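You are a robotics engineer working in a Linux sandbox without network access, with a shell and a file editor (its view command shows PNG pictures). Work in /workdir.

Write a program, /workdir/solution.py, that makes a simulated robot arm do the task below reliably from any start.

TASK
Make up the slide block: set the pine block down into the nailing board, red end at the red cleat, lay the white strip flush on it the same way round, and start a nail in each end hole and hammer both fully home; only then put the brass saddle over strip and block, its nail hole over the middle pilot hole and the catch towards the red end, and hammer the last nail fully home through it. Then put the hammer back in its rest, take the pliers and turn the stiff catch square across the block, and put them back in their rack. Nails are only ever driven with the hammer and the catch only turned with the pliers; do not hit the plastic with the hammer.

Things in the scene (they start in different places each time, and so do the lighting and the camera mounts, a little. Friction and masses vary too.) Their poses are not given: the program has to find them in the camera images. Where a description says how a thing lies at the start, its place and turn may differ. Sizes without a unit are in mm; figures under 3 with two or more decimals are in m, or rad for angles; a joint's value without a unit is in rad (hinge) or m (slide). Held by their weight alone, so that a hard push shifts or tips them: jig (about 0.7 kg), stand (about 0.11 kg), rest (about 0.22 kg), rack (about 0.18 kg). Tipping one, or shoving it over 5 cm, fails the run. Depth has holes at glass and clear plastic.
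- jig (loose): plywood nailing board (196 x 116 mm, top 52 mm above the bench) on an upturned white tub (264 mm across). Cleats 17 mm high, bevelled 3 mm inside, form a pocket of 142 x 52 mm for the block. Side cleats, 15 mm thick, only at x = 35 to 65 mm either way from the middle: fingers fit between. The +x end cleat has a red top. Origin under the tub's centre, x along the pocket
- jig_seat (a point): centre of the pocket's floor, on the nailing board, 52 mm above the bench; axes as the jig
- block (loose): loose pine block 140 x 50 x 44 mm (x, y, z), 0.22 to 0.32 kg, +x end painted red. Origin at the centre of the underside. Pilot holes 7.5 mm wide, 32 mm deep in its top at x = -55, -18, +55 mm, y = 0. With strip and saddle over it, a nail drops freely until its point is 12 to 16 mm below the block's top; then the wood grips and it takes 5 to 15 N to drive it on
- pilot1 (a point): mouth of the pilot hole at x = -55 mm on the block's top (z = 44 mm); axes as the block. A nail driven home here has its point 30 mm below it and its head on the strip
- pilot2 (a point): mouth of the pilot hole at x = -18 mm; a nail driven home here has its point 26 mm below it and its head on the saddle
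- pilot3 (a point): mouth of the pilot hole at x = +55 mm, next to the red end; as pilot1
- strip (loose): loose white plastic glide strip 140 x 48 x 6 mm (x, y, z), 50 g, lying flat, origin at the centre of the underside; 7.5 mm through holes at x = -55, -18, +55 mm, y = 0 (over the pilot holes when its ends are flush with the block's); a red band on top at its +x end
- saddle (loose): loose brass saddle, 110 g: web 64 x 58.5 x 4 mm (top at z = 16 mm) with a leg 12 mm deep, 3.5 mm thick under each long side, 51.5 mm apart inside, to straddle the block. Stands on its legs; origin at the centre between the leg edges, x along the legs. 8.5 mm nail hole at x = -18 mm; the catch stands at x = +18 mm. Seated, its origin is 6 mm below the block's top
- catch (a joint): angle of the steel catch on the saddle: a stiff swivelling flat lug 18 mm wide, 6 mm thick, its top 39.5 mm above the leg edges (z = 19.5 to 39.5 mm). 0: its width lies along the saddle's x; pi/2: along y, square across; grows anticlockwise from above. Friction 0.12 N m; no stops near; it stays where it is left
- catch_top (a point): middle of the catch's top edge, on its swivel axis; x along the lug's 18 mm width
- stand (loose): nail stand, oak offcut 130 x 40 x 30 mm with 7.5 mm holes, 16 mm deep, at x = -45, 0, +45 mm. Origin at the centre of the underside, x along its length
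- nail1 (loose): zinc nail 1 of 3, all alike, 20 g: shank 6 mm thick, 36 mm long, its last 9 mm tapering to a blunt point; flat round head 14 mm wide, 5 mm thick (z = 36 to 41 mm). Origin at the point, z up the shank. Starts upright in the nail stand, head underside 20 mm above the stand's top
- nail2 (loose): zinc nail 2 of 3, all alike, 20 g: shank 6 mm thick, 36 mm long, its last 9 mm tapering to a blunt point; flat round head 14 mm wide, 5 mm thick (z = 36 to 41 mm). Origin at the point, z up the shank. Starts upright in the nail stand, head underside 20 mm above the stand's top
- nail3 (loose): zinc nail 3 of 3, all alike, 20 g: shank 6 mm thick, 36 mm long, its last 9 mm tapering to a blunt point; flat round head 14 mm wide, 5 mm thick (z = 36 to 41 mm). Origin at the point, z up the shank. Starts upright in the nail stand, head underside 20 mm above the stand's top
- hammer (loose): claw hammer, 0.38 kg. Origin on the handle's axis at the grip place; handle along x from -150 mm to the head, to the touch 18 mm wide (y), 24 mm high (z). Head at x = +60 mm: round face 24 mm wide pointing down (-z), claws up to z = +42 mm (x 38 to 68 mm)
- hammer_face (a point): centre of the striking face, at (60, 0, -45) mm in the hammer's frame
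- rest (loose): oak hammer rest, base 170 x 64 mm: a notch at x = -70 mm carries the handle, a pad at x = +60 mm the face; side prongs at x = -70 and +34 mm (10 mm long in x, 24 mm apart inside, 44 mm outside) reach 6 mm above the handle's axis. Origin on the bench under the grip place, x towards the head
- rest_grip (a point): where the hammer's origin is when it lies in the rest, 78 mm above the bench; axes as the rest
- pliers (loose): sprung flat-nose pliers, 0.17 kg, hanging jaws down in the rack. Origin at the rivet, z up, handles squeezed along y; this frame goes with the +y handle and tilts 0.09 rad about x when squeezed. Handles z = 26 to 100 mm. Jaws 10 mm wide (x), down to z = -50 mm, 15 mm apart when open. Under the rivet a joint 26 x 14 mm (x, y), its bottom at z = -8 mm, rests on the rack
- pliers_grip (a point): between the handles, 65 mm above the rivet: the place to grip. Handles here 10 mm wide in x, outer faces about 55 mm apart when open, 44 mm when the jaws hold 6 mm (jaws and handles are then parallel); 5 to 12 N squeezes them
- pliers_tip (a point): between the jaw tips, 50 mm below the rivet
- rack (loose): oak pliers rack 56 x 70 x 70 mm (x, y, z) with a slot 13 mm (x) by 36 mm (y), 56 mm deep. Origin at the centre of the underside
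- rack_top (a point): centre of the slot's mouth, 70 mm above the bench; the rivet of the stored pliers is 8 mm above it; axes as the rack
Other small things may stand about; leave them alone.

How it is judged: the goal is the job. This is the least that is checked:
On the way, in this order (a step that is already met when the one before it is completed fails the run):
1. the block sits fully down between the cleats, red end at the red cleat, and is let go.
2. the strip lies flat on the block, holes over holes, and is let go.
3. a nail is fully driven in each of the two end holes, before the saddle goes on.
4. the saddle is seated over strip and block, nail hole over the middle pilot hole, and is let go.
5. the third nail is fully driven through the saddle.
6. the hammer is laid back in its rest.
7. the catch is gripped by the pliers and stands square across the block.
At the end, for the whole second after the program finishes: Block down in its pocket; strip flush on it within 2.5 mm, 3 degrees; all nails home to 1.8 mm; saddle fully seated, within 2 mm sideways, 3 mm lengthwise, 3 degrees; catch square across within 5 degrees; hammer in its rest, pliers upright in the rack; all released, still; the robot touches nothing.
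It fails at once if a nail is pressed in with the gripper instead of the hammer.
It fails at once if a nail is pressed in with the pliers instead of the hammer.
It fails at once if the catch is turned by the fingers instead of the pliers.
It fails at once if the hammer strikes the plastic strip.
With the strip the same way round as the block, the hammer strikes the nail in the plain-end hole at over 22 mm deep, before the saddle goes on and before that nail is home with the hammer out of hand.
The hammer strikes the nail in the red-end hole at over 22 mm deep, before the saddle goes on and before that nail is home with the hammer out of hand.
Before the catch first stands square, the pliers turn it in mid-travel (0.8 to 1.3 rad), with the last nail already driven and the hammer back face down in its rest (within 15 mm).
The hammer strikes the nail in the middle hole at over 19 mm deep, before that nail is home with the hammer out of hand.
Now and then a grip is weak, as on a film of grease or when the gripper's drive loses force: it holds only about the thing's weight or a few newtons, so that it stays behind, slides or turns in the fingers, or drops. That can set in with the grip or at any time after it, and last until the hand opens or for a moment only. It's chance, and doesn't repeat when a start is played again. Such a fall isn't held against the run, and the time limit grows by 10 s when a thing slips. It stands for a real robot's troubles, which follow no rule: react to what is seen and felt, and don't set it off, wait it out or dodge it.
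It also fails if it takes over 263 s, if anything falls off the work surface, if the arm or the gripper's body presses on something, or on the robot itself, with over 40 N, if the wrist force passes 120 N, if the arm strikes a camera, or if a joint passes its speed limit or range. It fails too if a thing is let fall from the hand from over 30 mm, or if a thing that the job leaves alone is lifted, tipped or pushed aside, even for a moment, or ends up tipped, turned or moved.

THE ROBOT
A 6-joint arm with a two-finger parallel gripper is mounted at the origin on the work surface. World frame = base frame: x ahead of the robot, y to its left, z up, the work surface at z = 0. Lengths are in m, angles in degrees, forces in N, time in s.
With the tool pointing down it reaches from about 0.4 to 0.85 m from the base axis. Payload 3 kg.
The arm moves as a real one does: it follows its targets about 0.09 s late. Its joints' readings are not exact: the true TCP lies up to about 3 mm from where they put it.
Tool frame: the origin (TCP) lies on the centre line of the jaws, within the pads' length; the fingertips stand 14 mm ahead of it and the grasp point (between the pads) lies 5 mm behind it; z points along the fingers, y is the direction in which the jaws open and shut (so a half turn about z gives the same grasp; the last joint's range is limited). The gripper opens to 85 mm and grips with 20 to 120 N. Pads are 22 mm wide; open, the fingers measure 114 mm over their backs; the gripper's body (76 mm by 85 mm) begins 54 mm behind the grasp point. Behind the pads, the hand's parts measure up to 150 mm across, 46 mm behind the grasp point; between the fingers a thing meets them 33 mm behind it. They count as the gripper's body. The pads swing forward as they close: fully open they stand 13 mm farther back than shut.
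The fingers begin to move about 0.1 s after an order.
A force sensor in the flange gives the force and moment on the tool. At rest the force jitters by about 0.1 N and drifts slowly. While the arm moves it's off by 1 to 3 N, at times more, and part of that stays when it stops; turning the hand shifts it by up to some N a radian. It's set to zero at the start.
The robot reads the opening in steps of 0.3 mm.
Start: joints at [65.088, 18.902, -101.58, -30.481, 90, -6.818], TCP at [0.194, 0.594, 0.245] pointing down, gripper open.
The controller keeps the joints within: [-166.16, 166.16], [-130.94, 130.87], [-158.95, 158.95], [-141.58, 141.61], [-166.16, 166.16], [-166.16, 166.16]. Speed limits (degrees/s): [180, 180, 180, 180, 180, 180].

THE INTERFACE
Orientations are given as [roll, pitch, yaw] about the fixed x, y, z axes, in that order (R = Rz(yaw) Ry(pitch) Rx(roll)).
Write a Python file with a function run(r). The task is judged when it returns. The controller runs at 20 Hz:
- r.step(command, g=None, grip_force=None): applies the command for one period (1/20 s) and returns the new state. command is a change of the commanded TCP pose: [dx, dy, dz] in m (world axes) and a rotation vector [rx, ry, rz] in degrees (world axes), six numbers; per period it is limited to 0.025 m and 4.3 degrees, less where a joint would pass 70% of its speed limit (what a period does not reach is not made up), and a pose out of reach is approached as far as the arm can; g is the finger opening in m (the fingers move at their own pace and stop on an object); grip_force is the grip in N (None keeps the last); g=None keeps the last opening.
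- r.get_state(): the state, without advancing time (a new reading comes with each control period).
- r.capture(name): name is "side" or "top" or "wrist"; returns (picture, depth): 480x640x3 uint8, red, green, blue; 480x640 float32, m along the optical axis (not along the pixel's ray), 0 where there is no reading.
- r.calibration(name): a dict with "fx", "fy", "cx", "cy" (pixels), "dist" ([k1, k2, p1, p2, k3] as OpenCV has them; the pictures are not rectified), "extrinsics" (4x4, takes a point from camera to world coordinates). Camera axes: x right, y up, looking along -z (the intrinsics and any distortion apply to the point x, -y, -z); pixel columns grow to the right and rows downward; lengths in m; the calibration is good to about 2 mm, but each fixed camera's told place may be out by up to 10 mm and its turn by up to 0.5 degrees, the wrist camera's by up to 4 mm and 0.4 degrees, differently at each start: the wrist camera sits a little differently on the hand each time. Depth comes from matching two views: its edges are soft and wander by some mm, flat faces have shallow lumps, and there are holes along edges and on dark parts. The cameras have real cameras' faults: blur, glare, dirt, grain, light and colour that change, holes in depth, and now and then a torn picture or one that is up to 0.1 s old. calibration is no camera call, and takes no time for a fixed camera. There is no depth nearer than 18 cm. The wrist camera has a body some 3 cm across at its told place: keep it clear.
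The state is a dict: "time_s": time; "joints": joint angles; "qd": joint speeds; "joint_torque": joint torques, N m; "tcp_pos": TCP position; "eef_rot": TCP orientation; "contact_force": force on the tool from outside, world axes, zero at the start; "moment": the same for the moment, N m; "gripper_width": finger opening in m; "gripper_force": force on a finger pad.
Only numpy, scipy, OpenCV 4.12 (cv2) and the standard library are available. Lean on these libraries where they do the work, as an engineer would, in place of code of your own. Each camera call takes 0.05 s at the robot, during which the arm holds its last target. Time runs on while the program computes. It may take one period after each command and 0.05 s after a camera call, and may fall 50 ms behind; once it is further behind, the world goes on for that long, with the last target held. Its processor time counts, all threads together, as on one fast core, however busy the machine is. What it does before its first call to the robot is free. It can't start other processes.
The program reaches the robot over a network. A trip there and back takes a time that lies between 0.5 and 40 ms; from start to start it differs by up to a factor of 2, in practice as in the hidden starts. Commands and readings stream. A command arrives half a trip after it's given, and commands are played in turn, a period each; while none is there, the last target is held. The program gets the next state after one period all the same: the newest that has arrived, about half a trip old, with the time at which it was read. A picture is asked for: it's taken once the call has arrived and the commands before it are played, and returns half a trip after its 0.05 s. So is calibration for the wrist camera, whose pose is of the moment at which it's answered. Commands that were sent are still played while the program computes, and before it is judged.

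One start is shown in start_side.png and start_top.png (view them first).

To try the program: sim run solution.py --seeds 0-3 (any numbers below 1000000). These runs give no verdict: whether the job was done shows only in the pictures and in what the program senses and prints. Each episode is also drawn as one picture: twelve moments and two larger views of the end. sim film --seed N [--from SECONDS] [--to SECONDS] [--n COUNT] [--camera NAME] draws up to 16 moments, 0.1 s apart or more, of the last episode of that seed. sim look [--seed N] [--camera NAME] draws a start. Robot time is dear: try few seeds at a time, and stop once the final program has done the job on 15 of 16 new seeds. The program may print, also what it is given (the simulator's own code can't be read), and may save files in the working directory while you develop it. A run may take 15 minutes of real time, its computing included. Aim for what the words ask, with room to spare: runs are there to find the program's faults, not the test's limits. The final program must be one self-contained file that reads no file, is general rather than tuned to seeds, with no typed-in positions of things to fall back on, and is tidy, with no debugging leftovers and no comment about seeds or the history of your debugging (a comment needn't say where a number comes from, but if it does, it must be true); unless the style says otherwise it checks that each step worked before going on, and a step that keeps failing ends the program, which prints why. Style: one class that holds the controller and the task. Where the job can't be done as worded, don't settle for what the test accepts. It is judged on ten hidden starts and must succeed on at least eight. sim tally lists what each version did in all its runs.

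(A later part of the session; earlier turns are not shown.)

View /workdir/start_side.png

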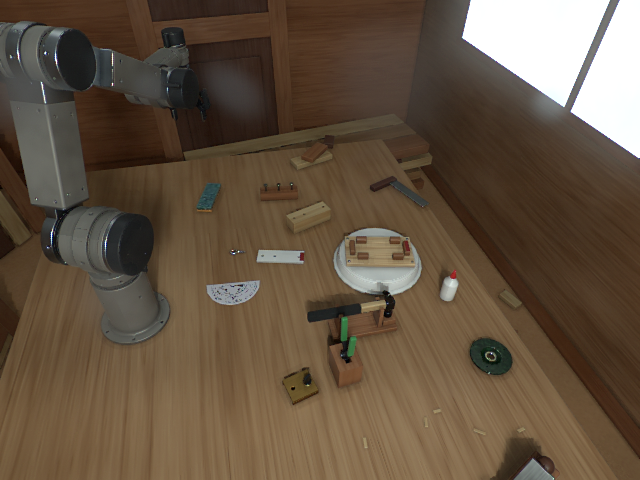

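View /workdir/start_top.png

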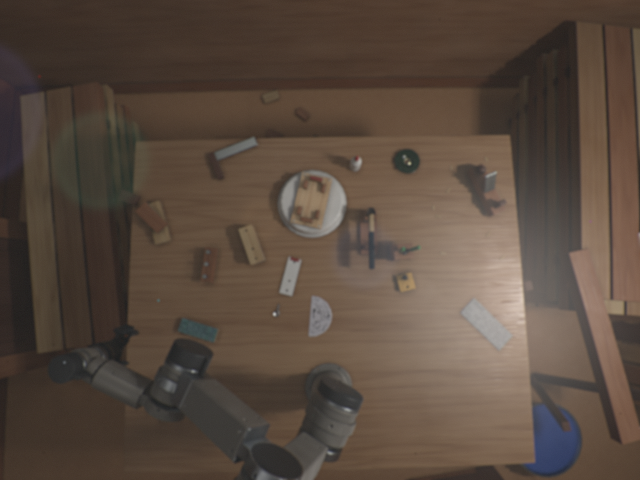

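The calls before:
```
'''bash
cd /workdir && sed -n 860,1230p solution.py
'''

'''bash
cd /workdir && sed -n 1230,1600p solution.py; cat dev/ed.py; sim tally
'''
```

```text
        """Looks whether the held thing has moved in the fingers, and allows for it if it has."""
        held = self.held
        if held.name == 'pliers':
            self.check_pliers(self.look(twice=False))
        elif held.usual:
            check = (self.check_hammer if held.name == 'hammer' else
                     self.check_nail if held.name in NAILS else self.check_part)
            check(self.look(twice=False))

    def check_part(self, view):
        """Fits the holes and those edges of the part that the fingers leave in plain sight."""
        held, thing = self.held, THINGS[self.held.name]
        edges = np.vstack([thing.edges, thing.holes])
        x, y, _ = apply(held.pose, edges[:, :3]).T
        edges = edges[(x < thing.size[0] / 2 - 1.5) & ((x > 14) | ((x > -35) & (abs(y) < thing.width / 2 - 7)))]
        pose, share = self.fit_edges(view, view.hand @ held.pose, edges, (3, 2, 1.5), True, (0, 1))
        if held.seen and (share < 0.5 or abs(offset(view.hand @ held.pose, pose)).max() > 1.2):
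            self.say(f'the {held.name} seems to have moved in the fingers')
            held.slipped = True
        elif not held.seen and share > 0.5:
            held.pose = inv(view.hand) @ pose
        held.seen = True

    def check_nail(self, view):
        """Tells from where its point shows against the background how far a nail has slid down."""
        slides = np.arange(-5, 16, 0.5)
        line = apply(view.hand @ self.held.pose, grid((0,), (0,), -slides) + (1, 0, 0))
        depth = self.sample(view, view.depth, line)
        slide = slides[np.argmax(depth > apply(inv(view.camera), line)[:, 2] + 2)]
        if slide > 4.5:
            self.say(f'the {self.held.name} has slid down in the fingers')
            self.held.pose = self.held.pose @ frame(z=-slide)

    def check_hammer(self, view):
        """Checks that the bright handle still enters the dark head where it did when it was grasped."""
        held, along = self.held, np.arange(60, 36, -0.2)
        line = apply(view.hand @ held.pose, grid(along, (-1, 0, 1), (11,))).reshape(3, -1, 3)
        steps = np.gradient(np.log(self.sample(view, view.colour, line)[..., 0].mean(0) + 10))
        if held.neck is None:
            held.neck = along[np.argmax(np.where(abs(along - 45) < 3.5, steps, 0))]
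        if steps[abs(along - held.neck) < 0.3].max() < max(0.02, 0.35 * steps[abs(along - held.neck) < 4].max()):
            held.slipped = True
            raise Mishap('the hammer has turned in the fingers')

    def check_pliers(self, view):
        """Fits the squeezed pliers to what stands out from the scene under the fingers."""
        held, shape = self.held, THINGS['pliers'].shut
        points = apply(inv(view.hand), view.points[view.height > self.widened(self.skyline(), 6)[self.cells(view.points)] + 3])
        points = points[(abs(points[:, 1]) < 22) & (norm(points, axis=1) < 170)]
        if len(points) < 150:
            return
        fits = [self.fit_solid(thinned(points, 500), shape, held.pose, (0, 2, 4))]
        if fits[0][1] < 0.75:
            fits += [self.fit_solid(thinned(points, 300), shape, frame(z=-drop, pitch=pitch) @ held.pose, (0, 2, 4), 1.3)
                     for drop in (0, 12, 24) for pitch in (-25, -10, 0, 10, 25)]
        pose, share = max(fits, key=lambda fit: fit[1])
        if share > 0.6 and norm(apply(pose, (0, 0, -50)) - apply(held.pose, (0, 0, -50))) > 0.8:
            held.pose = pose

    def insert(self, pose, hover, tight, shifts=((0, 0),), force=4.0, slack=2.0):
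        """Lowers the held thing from `hover` above a pose, slowly for the first `tight` mm.  If it is
        stopped short, tries the other shifts; at worst it ends resting on whatever is in the way."""
        self.swing_over(raised(self.holding(pose), hover))
        self.check_grip()
        if self.held.slipped:
            hover, tight, shifts = hover + 10, hover + 10, shifts[:1]
        for x, y in (*shifts, (0, 0)) if len(shifts) > 1 else shifts:
            goal = self.holding(displaced(pose, np.r_[levelled(pose)[:3, :2] @ (x, y), 0, 0, 0]))
            self.lift(max(goal[2, 3] + hover - self.target[2, 3], 0))
            self.move(raised(goal, hover), speed=250)
            self.settle(0.4)
            short = self.feel([(raised(goal, max(hover - tight, 0.4)), 12), (raised(goal, 0.4), 25)], force)
            if short is None or short < slack:
                return True
            hover, tight = min(hover, short + 3), min(tight, 8)
        return False

    def set_down(self, pose):
        """Lowers the held thing to a pose, or until it rests on something, and lets it go."""
        self.travel(raised(self.holding(pose), 12))
        self.feel([(raised(self.holding(pose), -2), 12)])
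        self.astray.add(self.held.name)
        self.release()

    # -------------------------------------------------------------------- picking up after a fall

    def grasps(self, name, pose, holds, skyline, wide):
        """The grasps (hand pose, width, cost) that can be made on a thing at this pose."""
        found = []
        for (axis, width, places), side in product(holds, (1, -1)):
            jaws = side * pose[:3, :3] @ axis
            if abs(jaws[2]) > 0.85:
                continue
            upright, opening = np.eye(4), self.clear_opening(name, width)
            across = np.cross(jaws, Z_AXIS) / norm(jaws[:2])
            upright[:3, :3] = np.c_[across, jaws, np.cross(across, jaws)]
            for place, pitch in product(apply(pose, places), (0, -15, 15, -30, 30, -45, 45, -55, 55)):
                hand = frame(*place) @ upright @ frame(pitch=pitch) @ frame(z=fingertip(width) - 13)
                tips = apply(hand, finger_points(opening, width))
                hand = raised(hand, max(0.9 - np.min(tips[:, 2] - skyline[self.cells(tips)]), 0))
                x, y, z = apply(inv(hand), place)
                aside, _, behind = apply(inv(hand) @ pose, THINGS[name].shape.skin[:600]).T
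                fouls = ((behind > 33) & (abs(aside) < 24)) | ((behind > 52) & (abs(aside) < 100))
                if (tilt_of(hand) < 62 and abs(x) < 8 and abs(y) < 2 and z > 2.5 - fingertip(width)
                        and not fouls.any() and self.room(hand, opening, width, skyline, wide)[1] > 2
                        and self.solve(raised(hand, 110)) is not None):
                    found.append((hand, width, tilt_of(hand) + norm(place - apply(pose, places[0])) / 2))
        return found

    def plan_transfer(self, name, pose, goals, holds, skyline, drop=0.0):
        """The easiest (hand pose, width, goal) that takes a thing to one of the (goal, cost) pairs, or
        None.  The fingertips may stop it as much as `drop` above the goal."""
        wide, options = self.widened(skyline, 9), []
        for hand, width, cost in self.grasps(name, pose, holds, skyline, wide):
            grip = inv(pose) @ hand
            for goal, goal_cost in goals:
                placed = goal @ grip
                if placed[2, 2] > 0.3:
                    turn = 1 - placed[:3, 0] @ hand[:3, 0]
                    options.append((cost + goal_cost + tilt_of(placed) + 10 * turn, hand, width, goal, placed))
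        for _, hand, width, goal, placed in sorted(options, key=lambda option: option[0])[:1500]:
            tips, body = self.room(placed, self.clear_opening(name, width), width, skyline, wide)
            if tips > -drop and body > 4 and self.solve(raised(placed, 110)) is not None:
                return hand, width, raised(goal, max(-tips, 0))
        return None

    def take(self, name, hand, width, goal):
        self.grasp(name, hand, width)
        self.lift(15, speed=60)
        return goal

    def bench_places(self, name, rests):
        """Free poses for a thing on the bench, about where the parts lay at the start."""
        shape, wide, places = THINGS[name].shape, self.widened(self.skyline(name), 12), []
        homes = [*self.homes, (self.homes[0] + self.homes[1]) / 2]
        for home, (pitch, roll), turn in product(homes, rests, (0, 30, -30, 60, -60, 90, -90, 135, -135, 180)):
            pose = frame(yaw=direction(home) + turn, pitch=pitch, roll=roll)
            skin = apply(pose, shape.skin[:400])
            pose[:3, 3] = np.r_[home - apply(pose, shape.centre)[:2], -skin[:, 2].min()]
            if wide[self.cells(skin + pose[:3, 3])].max() < 3:
                places.append(pose)
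        return places

    def lay_handier(self, name, goals=()):
        """Lays a thing down in a free place from which it can go to one of the goals, or else as
        nearly upright as one grasp can bring it."""
        thing, skyline, places = THINGS[name], self.skyline(name), []
        for pose in self.bench_places(name, thing.rests):
            cost = 3 * tilt_of(pose) - 15 * pose[:2, 0] @ pose[:2, 3] / norm(pose[:2, 3])
            if goals and self.plan_transfer(name, pose, goals, thing.holds, skyline):
                cost -= 300
            places.append((pose, cost))
        holds = thing.holds + getattr(thing, 'spare_holds', [])
        plan = self.plan_transfer(name, self.poses[name], places, holds, skyline, 9.0)
        if plan is None:
            raise Mishap(f'cannot get a hold on the {name} as it lies')
        self.set_down(self.take(name, *plan))

    def salvage(self, name, goals):
        """Finds a thing and picks it up so that it can go to one of the goals; returns that goal."""
        for _ in range(3):
            self.search(name)
            plan = self.plan_transfer(name, self.poses[name], goals, THINGS[name].holds, self.skyline(name))
            if plan:
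                return self.take(name, *plan)
            self.lay_handier(name, goals)
        raise Mishap(f'cannot bring the {name} back')

    def put_aside(self):
        """Empties the hand after a mishap."""
        name = self.held.name
        if name == 'hammer':
            self.return_hammer()
        elif name == 'pliers':
            self.return_pliers()
        else:
            self.lift(20, speed=80)
            places = [pose for pose in self.bench_places(name, [(0, 0)]) if self.solve(self.holding(pose)) is not None]
            self.set_down(places[0] if places else self.hand @ self.held.pose)

    # --------------------------------------------------------------------------------- the job

    def survey(self):
        scores, views = dict.fromkeys(('jig', 'block', 'strip', 'stand', 'saddle', 'hammer', 'rack'), 0.0), []
        for radius, bearing in SURVEY:
            if len(views) >= 3 and min(scores.values()) > 0:
                break
            self.move(frame(yaw=bearing) @ frame(radius, 0, 390))
            self.settle(2.0)
            views.append(self.look())
            for name in (name for name in scores if scores[name] < 0.8):
                score, pose = (self.detect_hammer(views[-1]) if name == 'hammer' else
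                               self.detect_rack(views[-1]) if name == 'rack' else self.detect(views[-1], name))
                if score > scores[name]:
                    scores[name], self.sightings[name] = score, (views[-1], pose)
        if min(scores.values()) == 0:
            raise Mishap('cannot find the ' + ', '.join(name for name in scores if not scores[name]))
        self.arrange()
        self.chart(views)

    def arrange(self):
        """Works out where everything is from the survey, with the camera where it is now known to sit."""
        for name, (view, pose) in self.sightings.items():
            self.poses[name] = at_height(levelled(view.hand @ self.mount @ inv(view.camera) @ pose), pose[2, 3])
        for name in ('stand', 'rack'):
            self.poses[name] = outwards(self.poses[name])
        self.poses['rest'] = at_height(self.poses['hammer'], 0)
        self.poses['pliers'] = raised(self.poses['rack'], 78)
        for name, (hole, _, _) in NAILS.items():
            self.poses[name] = self.poses['stand'] @ frame(hole, 0, 14)
        self.homes = [self.poses[name][:2, 3] for name in ('block', 'strip', 'saddle')]
        self.hammer_at_start = self.poses['hammer']

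    def calibrate(self):
        """Finds how the camera really sits on the hand, from three views of the strip, and how far
        below it the fingertips are, by feeling for the bench on either side of the strip."""
        strip, shots = outwards(self.poses['strip']), []
        for stance in (frame(-20, 0, 140, -45) @ frame(-20, 60), frame(-20, 0, 140, 45) @ frame(-20, -60),
                       frame(-35, 0, 100)):
            stance = strip @ stance
            self.travel(at_height(stance, max(stance[2, 3], self.safe_height(stance, stance))))
            view = self.look()
            pose, share = self.measure(view, 'strip', self.poses['strip'], (18, 12, 7, 3))
            if share < 0.4:
                raise Mishap('cannot see the strip well enough to calibrate the camera')
            slope = np.linalg.lstsq(np.c_[view.bench[:, :2], np.ones(len(view.bench))], view.bench[:, 2])[0]
            corners = apply(pose, grid((-50, 50), (-50, 50), (6,)))
            corners[:, 2] += (corners[:, :2] - pose[:2, 3]) @ slope[:2]
            shots.append((view.hand, apply(inv(view.camera), corners)))

        def scatter(change):
            seen = np.array([apply(hand @ displaced(self.mount, change), corners) for hand, corners in shots])
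            seen[..., 2] -= seen[..., 2].mean(1, keepdims=True)
            return np.r_[(seen - seen.mean(0)).ravel(), change * (0.01, 0.01, 1, 0.1, 0.1, 0.1)]

        fit = least_squares(scatter, np.zeros(6))
        if abs(fit.fun[:-6]).max() > 0.6:
            raise Mishap('the views of the strip do not agree')
        self.mount = displaced(self.mount, fit.x)
        self.arrange()
        self.poses['strip'], _ = self.measure(self.look(), 'strip', self.poses['strip'], (10, 5, 3))
        self.opening, wide = 62.0, self.widened(self.skyline('strip'), 3)
        for along in (0, -30, 30, -60, 60, -100, 100):
            touching = outwards(self.poses['strip']) @ frame(along, 0, fingertip(self.opening))
            tips, body = self.room(touching, self.opening, self.opening, wide, wide)
            if tips > -1 and body > 5:
                break
        else:
            raise Mishap('there is no room to feel for the bench')
        self.travel(raised(touching, 7))
        short = self.feel([(raised(touching, -8), 7)])
        if short is None:
            raise Mishap('cannot feel the bench')
        self.mount = raised(self.mount, short - 8)
        self.shift_heights(8 - short)

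    def review(self):
        """Measures the jig afresh; what has been built on it moves with it."""
        view = self.look_at(self.poses['jig'], 165)
        jig, share = self.measure(view, 'jig', self.poses['jig'], (10, 5, 3))
        if share < 0.45:
            share, jig = self.detect(view, 'jig')
            if jig is None:
                raise Mishap('cannot make out the jig')
        moved = jig @ inv(self.poses['jig'])
        if len(self.assembled) == 1 or abs(offset(self.poses['jig'], jig)).max() > 0.5:
            for name in self.assembled:
                self.poses[name] = moved @ self.poses[name]
        return view

    def pick(self, name):
        """Picks up the block, the strip or the saddle, standing it up again first if it has fallen."""
        thing, had_fallen = THINGS[name], name in self.astray
        for _ in range(4):
            if name in self.astray:
                self.search(name)
                if tilt_of(self.poses[name]) < 3:
                    self.poses[name] = levelled(self.poses[name])
            pose, skyline = self.poses[name], self.skyline(name)
            tips, body = self.room(pose @ thing.grip, thing.width + 13, thing.width, skyline, self.widened(skyline, 6))
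            if tilt_of(pose) > 3 or body < -3 or tips < -0.5:
                self.lay_handier(name)
                continue
            if had_fallen:
                self.review()
            view = self.look_at(pose, thing.top + 85, 35 if name != 'saddle' else 45)
            pose, share = self.measure(view, name, pose, (10, 5, 3))
            if share > 0.55 and self.lies_flat(view, name, pose):
                self.poses[name] = pose
                self.grasp(name, pose @ thing.grip, thing.width)
                return self.check_grip()
            self.astray.add(name)
        raise Mishap(f'cannot stand the {name} up')

    def inspect(self, name, seat, tolerance):
        """Checks that a part just let go lies flat, with its ends within the tolerance of its seat."""
        thing = THINGS[name]
        view = self.look_at(seat, thing.top + 85, 35 if name != 'saddle' else 45)
        if name == 'block':
            self.poses['jig'], _ = self.measure(view, 'jig', self.poses['jig'])
            seat = raised(self.poses['jig'], POCKET_FLOOR)
        pose, share = self.measure(view, name, seat)
        ends = grid((-0.4 * thing.size[0], 0.4 * thing.size[0]), (0,), (0,))
        miss = norm(apply(pose, ends) - apply(seat, ends), axis=1).max()
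        if share < 0.55 or miss > tolerance or not self.lies_flat(view, name, pose) or self.marks(view, name, pose) < 0:
            self.astray.add(name)
            raise Mishap(f'the {name} does not sit right')
        self.say(f'the {name} lies flat, {miss:.1f} mm from its place')
        self.poses[name] = pose
        self.assembled.add(name)

    def place_block(self):
        if 'block' not in self.astray:
            self.chart([self.review()])
        self.pick('block')
        seat = raised(self.poses['jig'], POCKET_FLOOR)
        self.insert(seat, 19, 7, ((0, 0), (-1.3, 0), (1.3, 0), (0, -1.3), (0, 1.3)), slack=10)
        self.release()
        self.inspect('block', seat, 2.5)

    def place_strip(self):
        self.pick('strip')
        seat = raised(self.poses['block'], BLOCK_TOP)
        self.insert(seat, 3, 3)
        self.release()
        self.inspect('strip', seat, 1.1)

    def place_saddle(self):
        view, block = self.review(), self.poses['block']
        outline, share = self.fit_edges(view, block, rectangle(140, 50, BLOCK_TOP + 2), (5, 3), free=(1, 5))
        if share > 0.6:
            # The strip hides the block's edge and adds to the outline, so both estimates count.
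            self.poses['block'] = displaced(block, difference(block, outline) / 2)
        self.pick('saddle')
        seat = raised(self.poses['block'], BLOCK_TOP - 6)
        self.insert(seat, 14, 10, ((0, 0), (0, 0.7), (0, -0.7), (0, 1.4), (0, -1.4), (0, 2.1), (0, -2.1)),
                    slack=4.5)
        self.release()
        self.inspect('saddle', seat, 1.7)

    def pilot(self, name):
        """The mouth of a nail's pilot hole."""
        return self.poses['block'] @ frame(NAILS[name][1], 0, BLOCK_TOP)

    def nail_proud(self, view, name):
        """How far a nail in its pilot hole still has to go, or None if it is not there."""
        pilot, cover = self.pilot(name), NAILS[name][2]
        head = self.find_head(view, pilot, cover + 3, cover + 30)
        if head is None or norm(head[:2]) > 6.5:
            return None
        around = np.array([self.spot(view, view.height, pilot, x, y, cover) for x in (-6, 0, 6) for y in (-17, 17)])
        around = around[abs(around - pilot[2, 3] - cover) < 2] - pilot[2, 3]
        proud = head[2] - HEAD - (np.median(around) if len(around) else cover)
        self.poses[name] = pilot @ frame(*head[:2], cover + proud + HEAD - NAIL_LENGTH)
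        self.say(f'{name} stands {max(proud, 0):.1f} mm proud')
        return proud

    def nail_stands(self, name):
        proud = self.nail_proud(self.look_at(self.pilot(name), 100, 55), name)
        if proud is not None:
            self.astray.discard(name)
            self.assembled.add(name)
        return proud is not None

    def pick_nail(self, name):
        """Takes a nail from the stand; returns False if it is not there."""
        view = self.look_at(self.poses['stand'], 125)
        stand, share = self.measure(view, 'stand', self.poses['stand'], (10, 5, 3))
        if share < 0.5:
            return False
        self.poses['stand'] = stand
```

```text
        self.poses['stand'] = stand
        hole = stand @ frame(NAILS[name][0], 0, 14)
        head = self.find_head(view, hole, 34, 46)
        if head is None:
            return False
        # The pads straighten a nail that leans sideways, but not one that leans along the stand.
        lean = np.degrees(np.arctan2(head[0], 34)) if abs(head[0]) > 1.5 else 0
        self.poses[name] = hole @ frame(head[0], 0, NAIL_LENGTH, pitch=lean) @ frame(z=-NAIL_LENGTH)
        self.grasp(name, hole @ frame(head[0]) @ NAIL.grip, NAIL.width)
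        self.lift(20, speed=80)
        return True

    def insert_nail(self, goal, hover, tight, slack):
        shifts = ((0, 0), (-2.5, 0), (2.5, 0), (0, -2.2), (0, 2.2), (-5, 0), (5, 0), (-7.5, 0), (7.5, 0))
        if not self.insert(goal, hover, tight, shifts, 2.5, slack):
            raise Mishap(f'the {self.held.name} does not find its hole')

    def start_nail(self, name):
        """Stands a nail in its hole, no deeper than it drops by itself."""
        near = norm(self.poses[name][:2, 3] - self.pilot(name)[:2, 3]) < 60
        if name in self.astray and near and self.nail_stands(name):
            return
        by_stand = norm(self.poses[name][:2, 3] - self.poses['stand'][:2, 3]) < 120
        if not (by_stand and self.pick_nail(name)):
            # A fallen nail is held askew, so it goes back into the stand for a proper grip.
            hole = self.poses['stand'] @ frame(NAILS[name][0], 0, 14)
            goals = [(hole @ frame(z=z, yaw=turn), 3 * z) for z in (1, 4) for turn in range(0, 360, 30)]
            self.insert_nail(self.salvage(name, goals), 19, 12, 6)
            self.release()
            if not self.pick_nail(name):
                self.astray.add(name)
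                raise Mishap(f'the {name} does not stand in the stand')
        cover = NAILS[name][2]
        self.insert_nail(self.pilot(name) @ frame(z=-13.5), cover + 16, cover + 9, 5)
        self.release(12)
        if not self.nail_stands(name):
            self.astray.add(name)
            raise Mishap(f'the {name} does not stand in its hole')

    def hammer_rests(self):
        """Measures the rest, and the hammer if it is there; returns whether it lies in it properly."""
        view = self.look_at(self.poses['rest'] @ frame(-10), 200, 25)
        shape, seat = THINGS['hammer'].shape, raised(self.poses['rest'], 78)
        hammer, share = self.track(view.points[view.height > 85.5], shape, seat, (0, 1, 3, 5))
        others = view.points[abs(view.height - 45) < 41]
        others = others[distance(shape, apply(inv(hammer), others)) > 2.5]
        rest, rest_share = self.track(others, THINGS['rest'].shape, self.poses['rest'], (0, 1, 5))
        if rest_share < 0.6:
            raise Mishap('cannot make out the hammer rest')
        self.poses['rest'] = rest
        x, y, _, roll, _, turn = offset(rest, hammer)
        claws = self.find_claws(view, hammer)
        if share < 0.75 or abs(x) > 12 or abs(y) > 5 or abs(roll) > 10 or abs(turn) > 4 or not claws:
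            self.astray.add('hammer')
            return False
        self.poses['hammer'] = levelled(hammer)
        self.astray.discard('hammer')
        return True

    def find_claws(self, view, hammer):
        """Whether the claws stand straight up and the handle lies at its height."""
        claws = apply(inv(hammer), view.points[view.height > 108])
        claws = claws[norm(claws[:, :2] - (48, 0), axis=1) < 35]
        handle = [self.spot(view, view.height, hammer, x, 0, 12) for x in (-60, -30, 0, 25)]
        return len(claws) > 30 and abs(claws[:, 1].mean()) < 5 and abs(np.median(handle) - 89.5) < 2.5

    def rest_hammer(self):
        """Makes sure that the hammer lies in its rest, fetching it from wherever it has fallen."""
        fetched = False
        for _ in range(4):
            if self.hammer_rests():
                return fetched
            seat, fetched = raised(self.poses['rest'], 78), True
            goal = self.salvage('hammer', [(seat @ frame(roll=roll), 3 * abs(roll))
                                           for roll in (0, -20, 20, -28, 28, -36, 36, -45, 45)])
            self.insert(goal, 26, 26)
            self.release()
        raise Mishap('the hammer does not lie in its rest')

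    def take_hammer(self):
        if self.rest_hammer():
            self.review()
            self.hammer_rests()
        self.grasp('hammer', self.poses['hammer'] @ THINGS['hammer'].grip, 18)
        self.check_grip()
        self.lift(12, speed=60)
        self.wait(0.15)
        self.check_grip()

    def drive(self, name):
        """Hammers a nail home, a few mm a blow, and looks at it from beside the hammer."""
        pilot, cover = self.pilot(name), NAILS[name][2]
        for harder in (0, 0.8, 1.6):
            x, y, z = offset(pilot, self.poses[name])[:3]
            proud = z + NAIL_LENGTH - HEAD - cover
            home = self.holding(pilot @ frame(x / 2 + 1, y / 2, cover + HEAD) @ inv(FACE))
            self.swing_over(raised(home, proud + 17))
            self.check_grip()
            for gap in (*np.arange(proud - 4, 0, -4), -1.5 - harder, -2 - harder):
                self.move(raised(home, max(gap, -2) + 21), acceleration=3000)
                self.wait(0.1)
                self.check_grip()
                self.move(raised(home, gap), acceleration=5000)
                self.wait(0.15)
            self.lift(22, acceleration=3000)
            self.travel(home @ frame(0, 45, 45), 2.0)
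            proud = self.nail_proud(self.look(), name)
            if proud is None:
                raise Mishap(f'cannot see the {name} in its hole')
            if proud < 0.7:
                return self.driven.add(name)
        raise Mishap(f'the {name} does not go home')

    def hammer_nails(self, *names):
        if not self.driven.issuperset(names):
            self.take_hammer()
            for name in names:
                if name not in self.driven:
                    self.drive(name)
            self.return_hammer()
        self.rest_hammer()

    def hammer_from_side(self):
        """How the hammer hangs in the fingers, by the side camera.  That camera's error of place is
        taken from where it saw the hammer at the start."""
        lens, shape = self.camera_model('side'), THINGS['hammer'].shape

        def cloud(depth):
            points = cv2.transform(lens.rays * cv2.medianBlur(depth, 3)[..., None] * 1000, lens.pose[:3])[depth > 0]
            return points[norm(points - self.poses['rest'][:3, 3], axis=1) < 400]

        first, start = cloud(self.side_depth), self.hammer_at_start
        bench = np.median(first[abs(first[:, 2]) < 20, 2])
        first[:, 2] -= bench
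        seen, _ = self.track(first[first[:, 2] > 65], shape, start, (0, 1, 2), 25, 2.5)
        points = cloud(self.robot.capture('side')[1]) + start[:3, 3] - seen[:3, 3] - bench * Z_AXIS
        points = apply(inv(self.hand), points[points[:, 2] > self.widened(self.skyline(), 15)[self.cells(points)] + 8])
        x, y, z = points.T
        points = points[(abs(y) < 22) & (abs(x) < 190) & (z < 160) & ((abs(x) > 24) | (z < -20))
                        & ((z < 45) | (x < -52))]
        if len(points) < 40:
            return self.held.pose
        gripped = inv(THINGS['hammer'].grip)
        fits = [self.fit_solid(thinned(points, 300), shape, frame(z=-3, pitch=pitch) @ gripped, (0, 2, 4), 2.5)
                for pitch in range(-25, 70, 13)]
        pose, share = max(fits, key=lambda fit: fit[1])
        return pose if share > 0.6 else self.held.pose

    def return_hammer(self):
        seat = raised(self.poses['rest'], 78)
        if not self.held.slipped:
            self.insert(seat, 21, 6, ((0, 0), (0, 2.5), (0, -2.5)), slack=4)
        elif norm(self.holding(seat)[:3, 3] - self.target[:3, 3]) < 20:
            # It has hardly left the rest, and slides back into it between the loosened fingers.
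            self.fingers(THINGS['hammer'].width + 1)
            self.move(self.holding(seat), speed=50)
        else:
            self.level_hammer(seat)
        self.release()

    def level_hammer(self, seat):
        """Lays a hammer that hangs head down in its rest: sets the rim of its face on the pad, then
        lets it turn level in a light grip.  If it hangs steeply, the hand leans back to begin with."""
        held, skin, rim = self.held, THINGS['hammer'].shape.skin[:400], frame(70, 0, -45)
        held.outline = np.vstack([apply(frame(z=-8, pitch=pitch), skin) for pitch in (0, 25, 50)])
        self.lift(max(230 - self.target[2, 3], 0))
        lean = 0.0
        for _ in range(3):
            self.travel(seat @ frame(35, 0, 105, pitch=-lean), 2.0)
            held.pose = self.hammer_from_side()
            sag, before = offset(np.eye(4), held.pose)[4], lean
            lean = np.clip(sag - 30, lean, 30)
            if lean < before + 3:
                break
        pivot = inv(held.pose)[:3, 3]

        def hand_at(share):
            hammer = seat @ frame(-1) @ rim @ frame(pitch=share * max(sag - lean, 0)) @ inv(rim)
            return frame(*apply(hammer, pivot), direction(seat[:, 0]), -share * lean)

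        self.move(at_height(hand_at(1), self.target[2, 3]))
        self.move(raised(hand_at(1), 16), speed=150)
        self.settle()
        self.feel([(raised(hand_at(1), -3), 15)], 2.5)
        self.fingers(THINGS['hammer'].width - 0.6)
        self.feel([(hand_at(share), 30) for share in np.linspace(1, 0, 6)], 25.0)
        held.pose, held.outline = inv(self.hand) @ seat, skin

    def pliers_stand(self):
        """Measures the rack; returns whether the pliers stand upright in it."""
        view = self.look_at(self.poses['rack'], 225, 60)
        rack, share = self.measure(view, 'rack', self.poses['rack'], (10, 5, 3))
        if share < 0.4:
            raise Mishap('cannot make out the rack')
        self.poses['rack'], stored = rack, raised(rack, 78)
        pose, share = self.track(view.points[view.height > 75], THINGS['pliers'].shape, stored, (0, 1, 2, 3, 4))
        change = offset(stored, pose)
        if share < 0.6 or abs(change[2]) > 4 or abs(change[:2]).max() > 9 or abs(change[3:]).max() > 9:
            self.astray.add('pliers')
            return False
        self.poses['pliers'] = pose
        self.astray.discard('pliers')
        return True

    def rack_pliers(self):
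        """Makes sure that the pliers stand in their rack, fetching them from wherever they have fallen."""
        fetched = False
        for _ in range(3):
            if self.pliers_stand():
                return fetched
            stored, fetched = raised(self.poses['rack'], 78), True
            self.return_pliers(self.salvage('pliers', [(stored @ frame(yaw=turn), 0) for turn in (0, 180)]))
        raise Mishap('the pliers do not stand in their rack')

    def return_pliers(self, stored=None):
        if stored is None:
            stored = raised(self.poses['rack'], 78)
            stored = stored if self.held.usual else stored @ frame(yaw=180 * ((self.hand @ self.held.pose)[:2, 0] @ stored[:2, 0] < 0))
        self.opening = THINGS['pliers'].width - 14
        self.insert(stored, 46, 9, [(x, 0) for x in (0, -2, 2, -4, 4, -6, 6, -8, 8)], 3.0, 4)
        self.release()

    def catch_angle(self):
        """Looks straight down on the catch; also measures the saddle afresh."""
        saddle = self.poses['saddle']
        if self.held:
            self.travel(frame(*apply(saddle, (18, 0, 0))[:2], self.target[2, 3], direction(self.target[:, 0])) @ frame(-65))
            view = self.look()
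        else:
            view = self.look_at(saddle @ frame(18), 112, 65)
        measured, share = self.measure(view, 'saddle', saddle)
        if share > 0.55:
            saddle = self.poses['saddle'] = measured
        lug = apply(inv(saddle), view.points[abs(view.height - saddle[2, 3] - 39) < 3])
        lug = lug[norm(lug[:, :2] - (18, 0), axis=1) < 13, :2]
        if len(lug) < 60:
            raise Mishap('cannot see the catch')
        angle = direction(np.linalg.eigh(np.cov(lug.T))[1][:, 1])
        pose, share = self.fit_edges(view, saddle @ frame(18, yaw=angle), rectangle(18, 6, 39.5, step=0.5), (2.5, 2))
        if share > 0.5:
            angle += offset(saddle @ frame(yaw=angle), pose)[5] / 2
        angle = (angle + 45) % 180 - 45
        self.say(f'the catch stands at {angle:.1f} degrees')
        return angle

    def check_squeeze(self):
        if self.pad_force < 20:
            raise Mishap('the grip is too weak to work the pliers')

    def twist(self, angle):
        """Grips the catch, which stands at this angle, with the pliers and turns it square."""
        pliers, held = THINGS['pliers'], self.held
        swivel = self.poses['saddle'] @ frame(18, 0, 73)
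        self.swing_over(raised(self.holding(swivel @ frame(yaw=angle)), 19))
        self.check_grip()
        self.check_squeeze()
        start = self.holding(swivel @ frame(yaw=angle))
        self.move(raised(start, 19), speed=200)
        self.fingers(54)
        self.settle(0.5)
        if (self.feel([(start, 25)]) or 0) > 8:
            self.fingers(pliers.width - 14)
            self.lift(10)
            raise Mishap('the pliers do not go over the catch')
        self.fingers(pliers.width - 14, 50)
        if self.width > pliers.width + 2.5 and self.pad_force > 20:
            # Before the catch yields, saddle and block take up their play and the pliers wind up.
            end = 90 + 3.5 * np.sign(90 - angle) - np.clip(offset(self.poses['jig'], self.poses['saddle'])[5], -2, 2)
            self.follow(lambda u: self.holding(swivel @ frame(z=0.7, yaw=angle + (end - angle) * u)))
            self.wait(0.3)
        for _ in range(3):
            down = self.target
            self.fingers(54)
            self.lift(19, speed=80)
            self.wait(0.1)
            self.fingers(pliers.width - 14, pliers.force)
            if self.width < pliers.width + 2.5:
                return
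            self.check_squeeze()
            # The jaws still hold the catch, so the pliers stayed behind: take a fresh grip where they stand.
            self.say('the pliers have slid down in the fingers')
            self.fingers(held.opening - 8)
            self.move(raised(down, -3), speed=80)
            self.fingers(pliers.width - 14)
        raise Mishap('the pliers do not come off the catch')

    def turn_catch(self):
        if 'pliers' in self.astray and self.rack_pliers():
            self.review()
        angle = self.catch_angle()
        if abs(angle - 90) > 3:
            self.rack_pliers()
            self.grasp('pliers', self.poses['pliers'] @ THINGS['pliers'].grip, THINGS['pliers'].width)
            self.lift(48, speed=120)
            for _ in range(4):
                self.twist(angle)
                angle = self.catch_angle()
                if abs(angle - 90) <= 2.8:
                    break
            else:
                raise Mishap('the catch does not turn square')
            self.return_pliers()
        self.rack_pliers()

    def attempt(self, what, step, *arguments):
        """Tries a step until it works; returns False if it keeps failing."""
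        for _ in range(TRIES):
            try:
                if self.held:
                    self.put_aside()
                step(*arguments)
                self.say(f'{what}: done')
                return True
            except Mishap as mishap:
                self.say(f'{what}: {mishap}')
        self.say(f'giving up: {what} has failed {TRIES} times')
        return False

    def run(self):
        steps = (('finding the things', self.survey),
                 ('calibrating', self.calibrate),
                 ('setting the block', self.place_block),
                 ('laying the strip', self.place_strip),
                 ('starting the red end nail', self.start_nail, 'nail 1'),
                 ('starting the plain end nail', self.start_nail, 'nail 2'),
                 ('hammering the end nails', self.hammer_nails, 'nail 1', 'nail 2'),
                 ('seating the saddle', self.place_saddle),
                 ('starting the middle nail', self.start_nail, 'nail 3'),
                 ('hammering the middle nail', self.hammer_nails, 'nail 3'),
                 ('turning the catch', self.turn_catch))
        if all(self.attempt(*step) for step in steps):
            self.say('the slide block is made up')


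def run(r):
    SlideBlockMaker(r).run()
s=open('/workdir/solution.py').read()
def rep(a,b):
    global s
    assert s.count(a)==1,(s.count(a),a)
    s=s.replace(a,b)
def between(a,b,new):
    global s
    assert s.count(a)==1,(s.count(a),a)
    i=s.index(a);j=s.index(b,i);s=s[:i]+new+s[j:]
def save(): open('/workdir/solution.py','w').write(s)
versions 1-1: 1 runs
version 2, dev/probe2.py: 1 runs, on seeds 1; peak wrist force 44 N, highest fall 0 mm, largest shift of a thing to be left alone 0 mm
version 3, dev/rec.py: 1 runs, on seeds 1; peak wrist force 34 N, highest fall 4 mm, largest shift of a thing to be left alone 0 mm
version 4, dev/probe3.py: 1 runs, on seeds 7; peak wrist force 3 N, highest fall 0 mm, largest shift of a thing to be left alone 0 mm
version 5, dev/rec.py: 4 runs, on seeds 2-5; peak wrist force 131 N, highest fall 3 mm, largest shift of a thing to be left alone 0 mm
version 6, dev/rec.py: 3 runs, on seeds 10-12; peak wrist force 31 N, highest fall 6 mm, largest shift of a thing to be left alone 0 mm
version 7, dev/rec.py: 4 runs, on seeds 11-14; peak wrist force 34 N, highest fall 4 mm, largest shift of a thing to be left alone 0 mm
version 8, dev/rec.py: 4 runs, on seeds 20-23; peak wrist force 29 N, highest fall 107 mm, largest shift of a thing to be left alone 0 mm
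version 9, dev/rec.py: 4 runs, on seeds 24-27; peak wrist force 38 N, highest fall 91 mm, largest shift of a thing to be left alone 0 mm
version 10, dev/rec.py: 4 runs, on seeds 24,30-32; peak wrist force 35 N, highest fall 4 mm, largest shift of a thing to be left alone 1 mm
version 11, dev/rec.py: 4 runs, on seeds 33-36; peak wrist force 38 N, highest fall 65 mm, largest shift of a thing to be left alone 0 mm
version 12, dev/rec.py: 3 runs, on seeds 37-39; peak wrist force 38 N, highest fall 2 mm, largest shift of a thing to be left alone 0 mm
version 13, dev/rec.py: 3 runs, on seeds 37-39; peak wrist force 33 N, highest fall 77 mm, largest shift of a thing to be left alone 0 mm
The program as it stands hasn't run.
```

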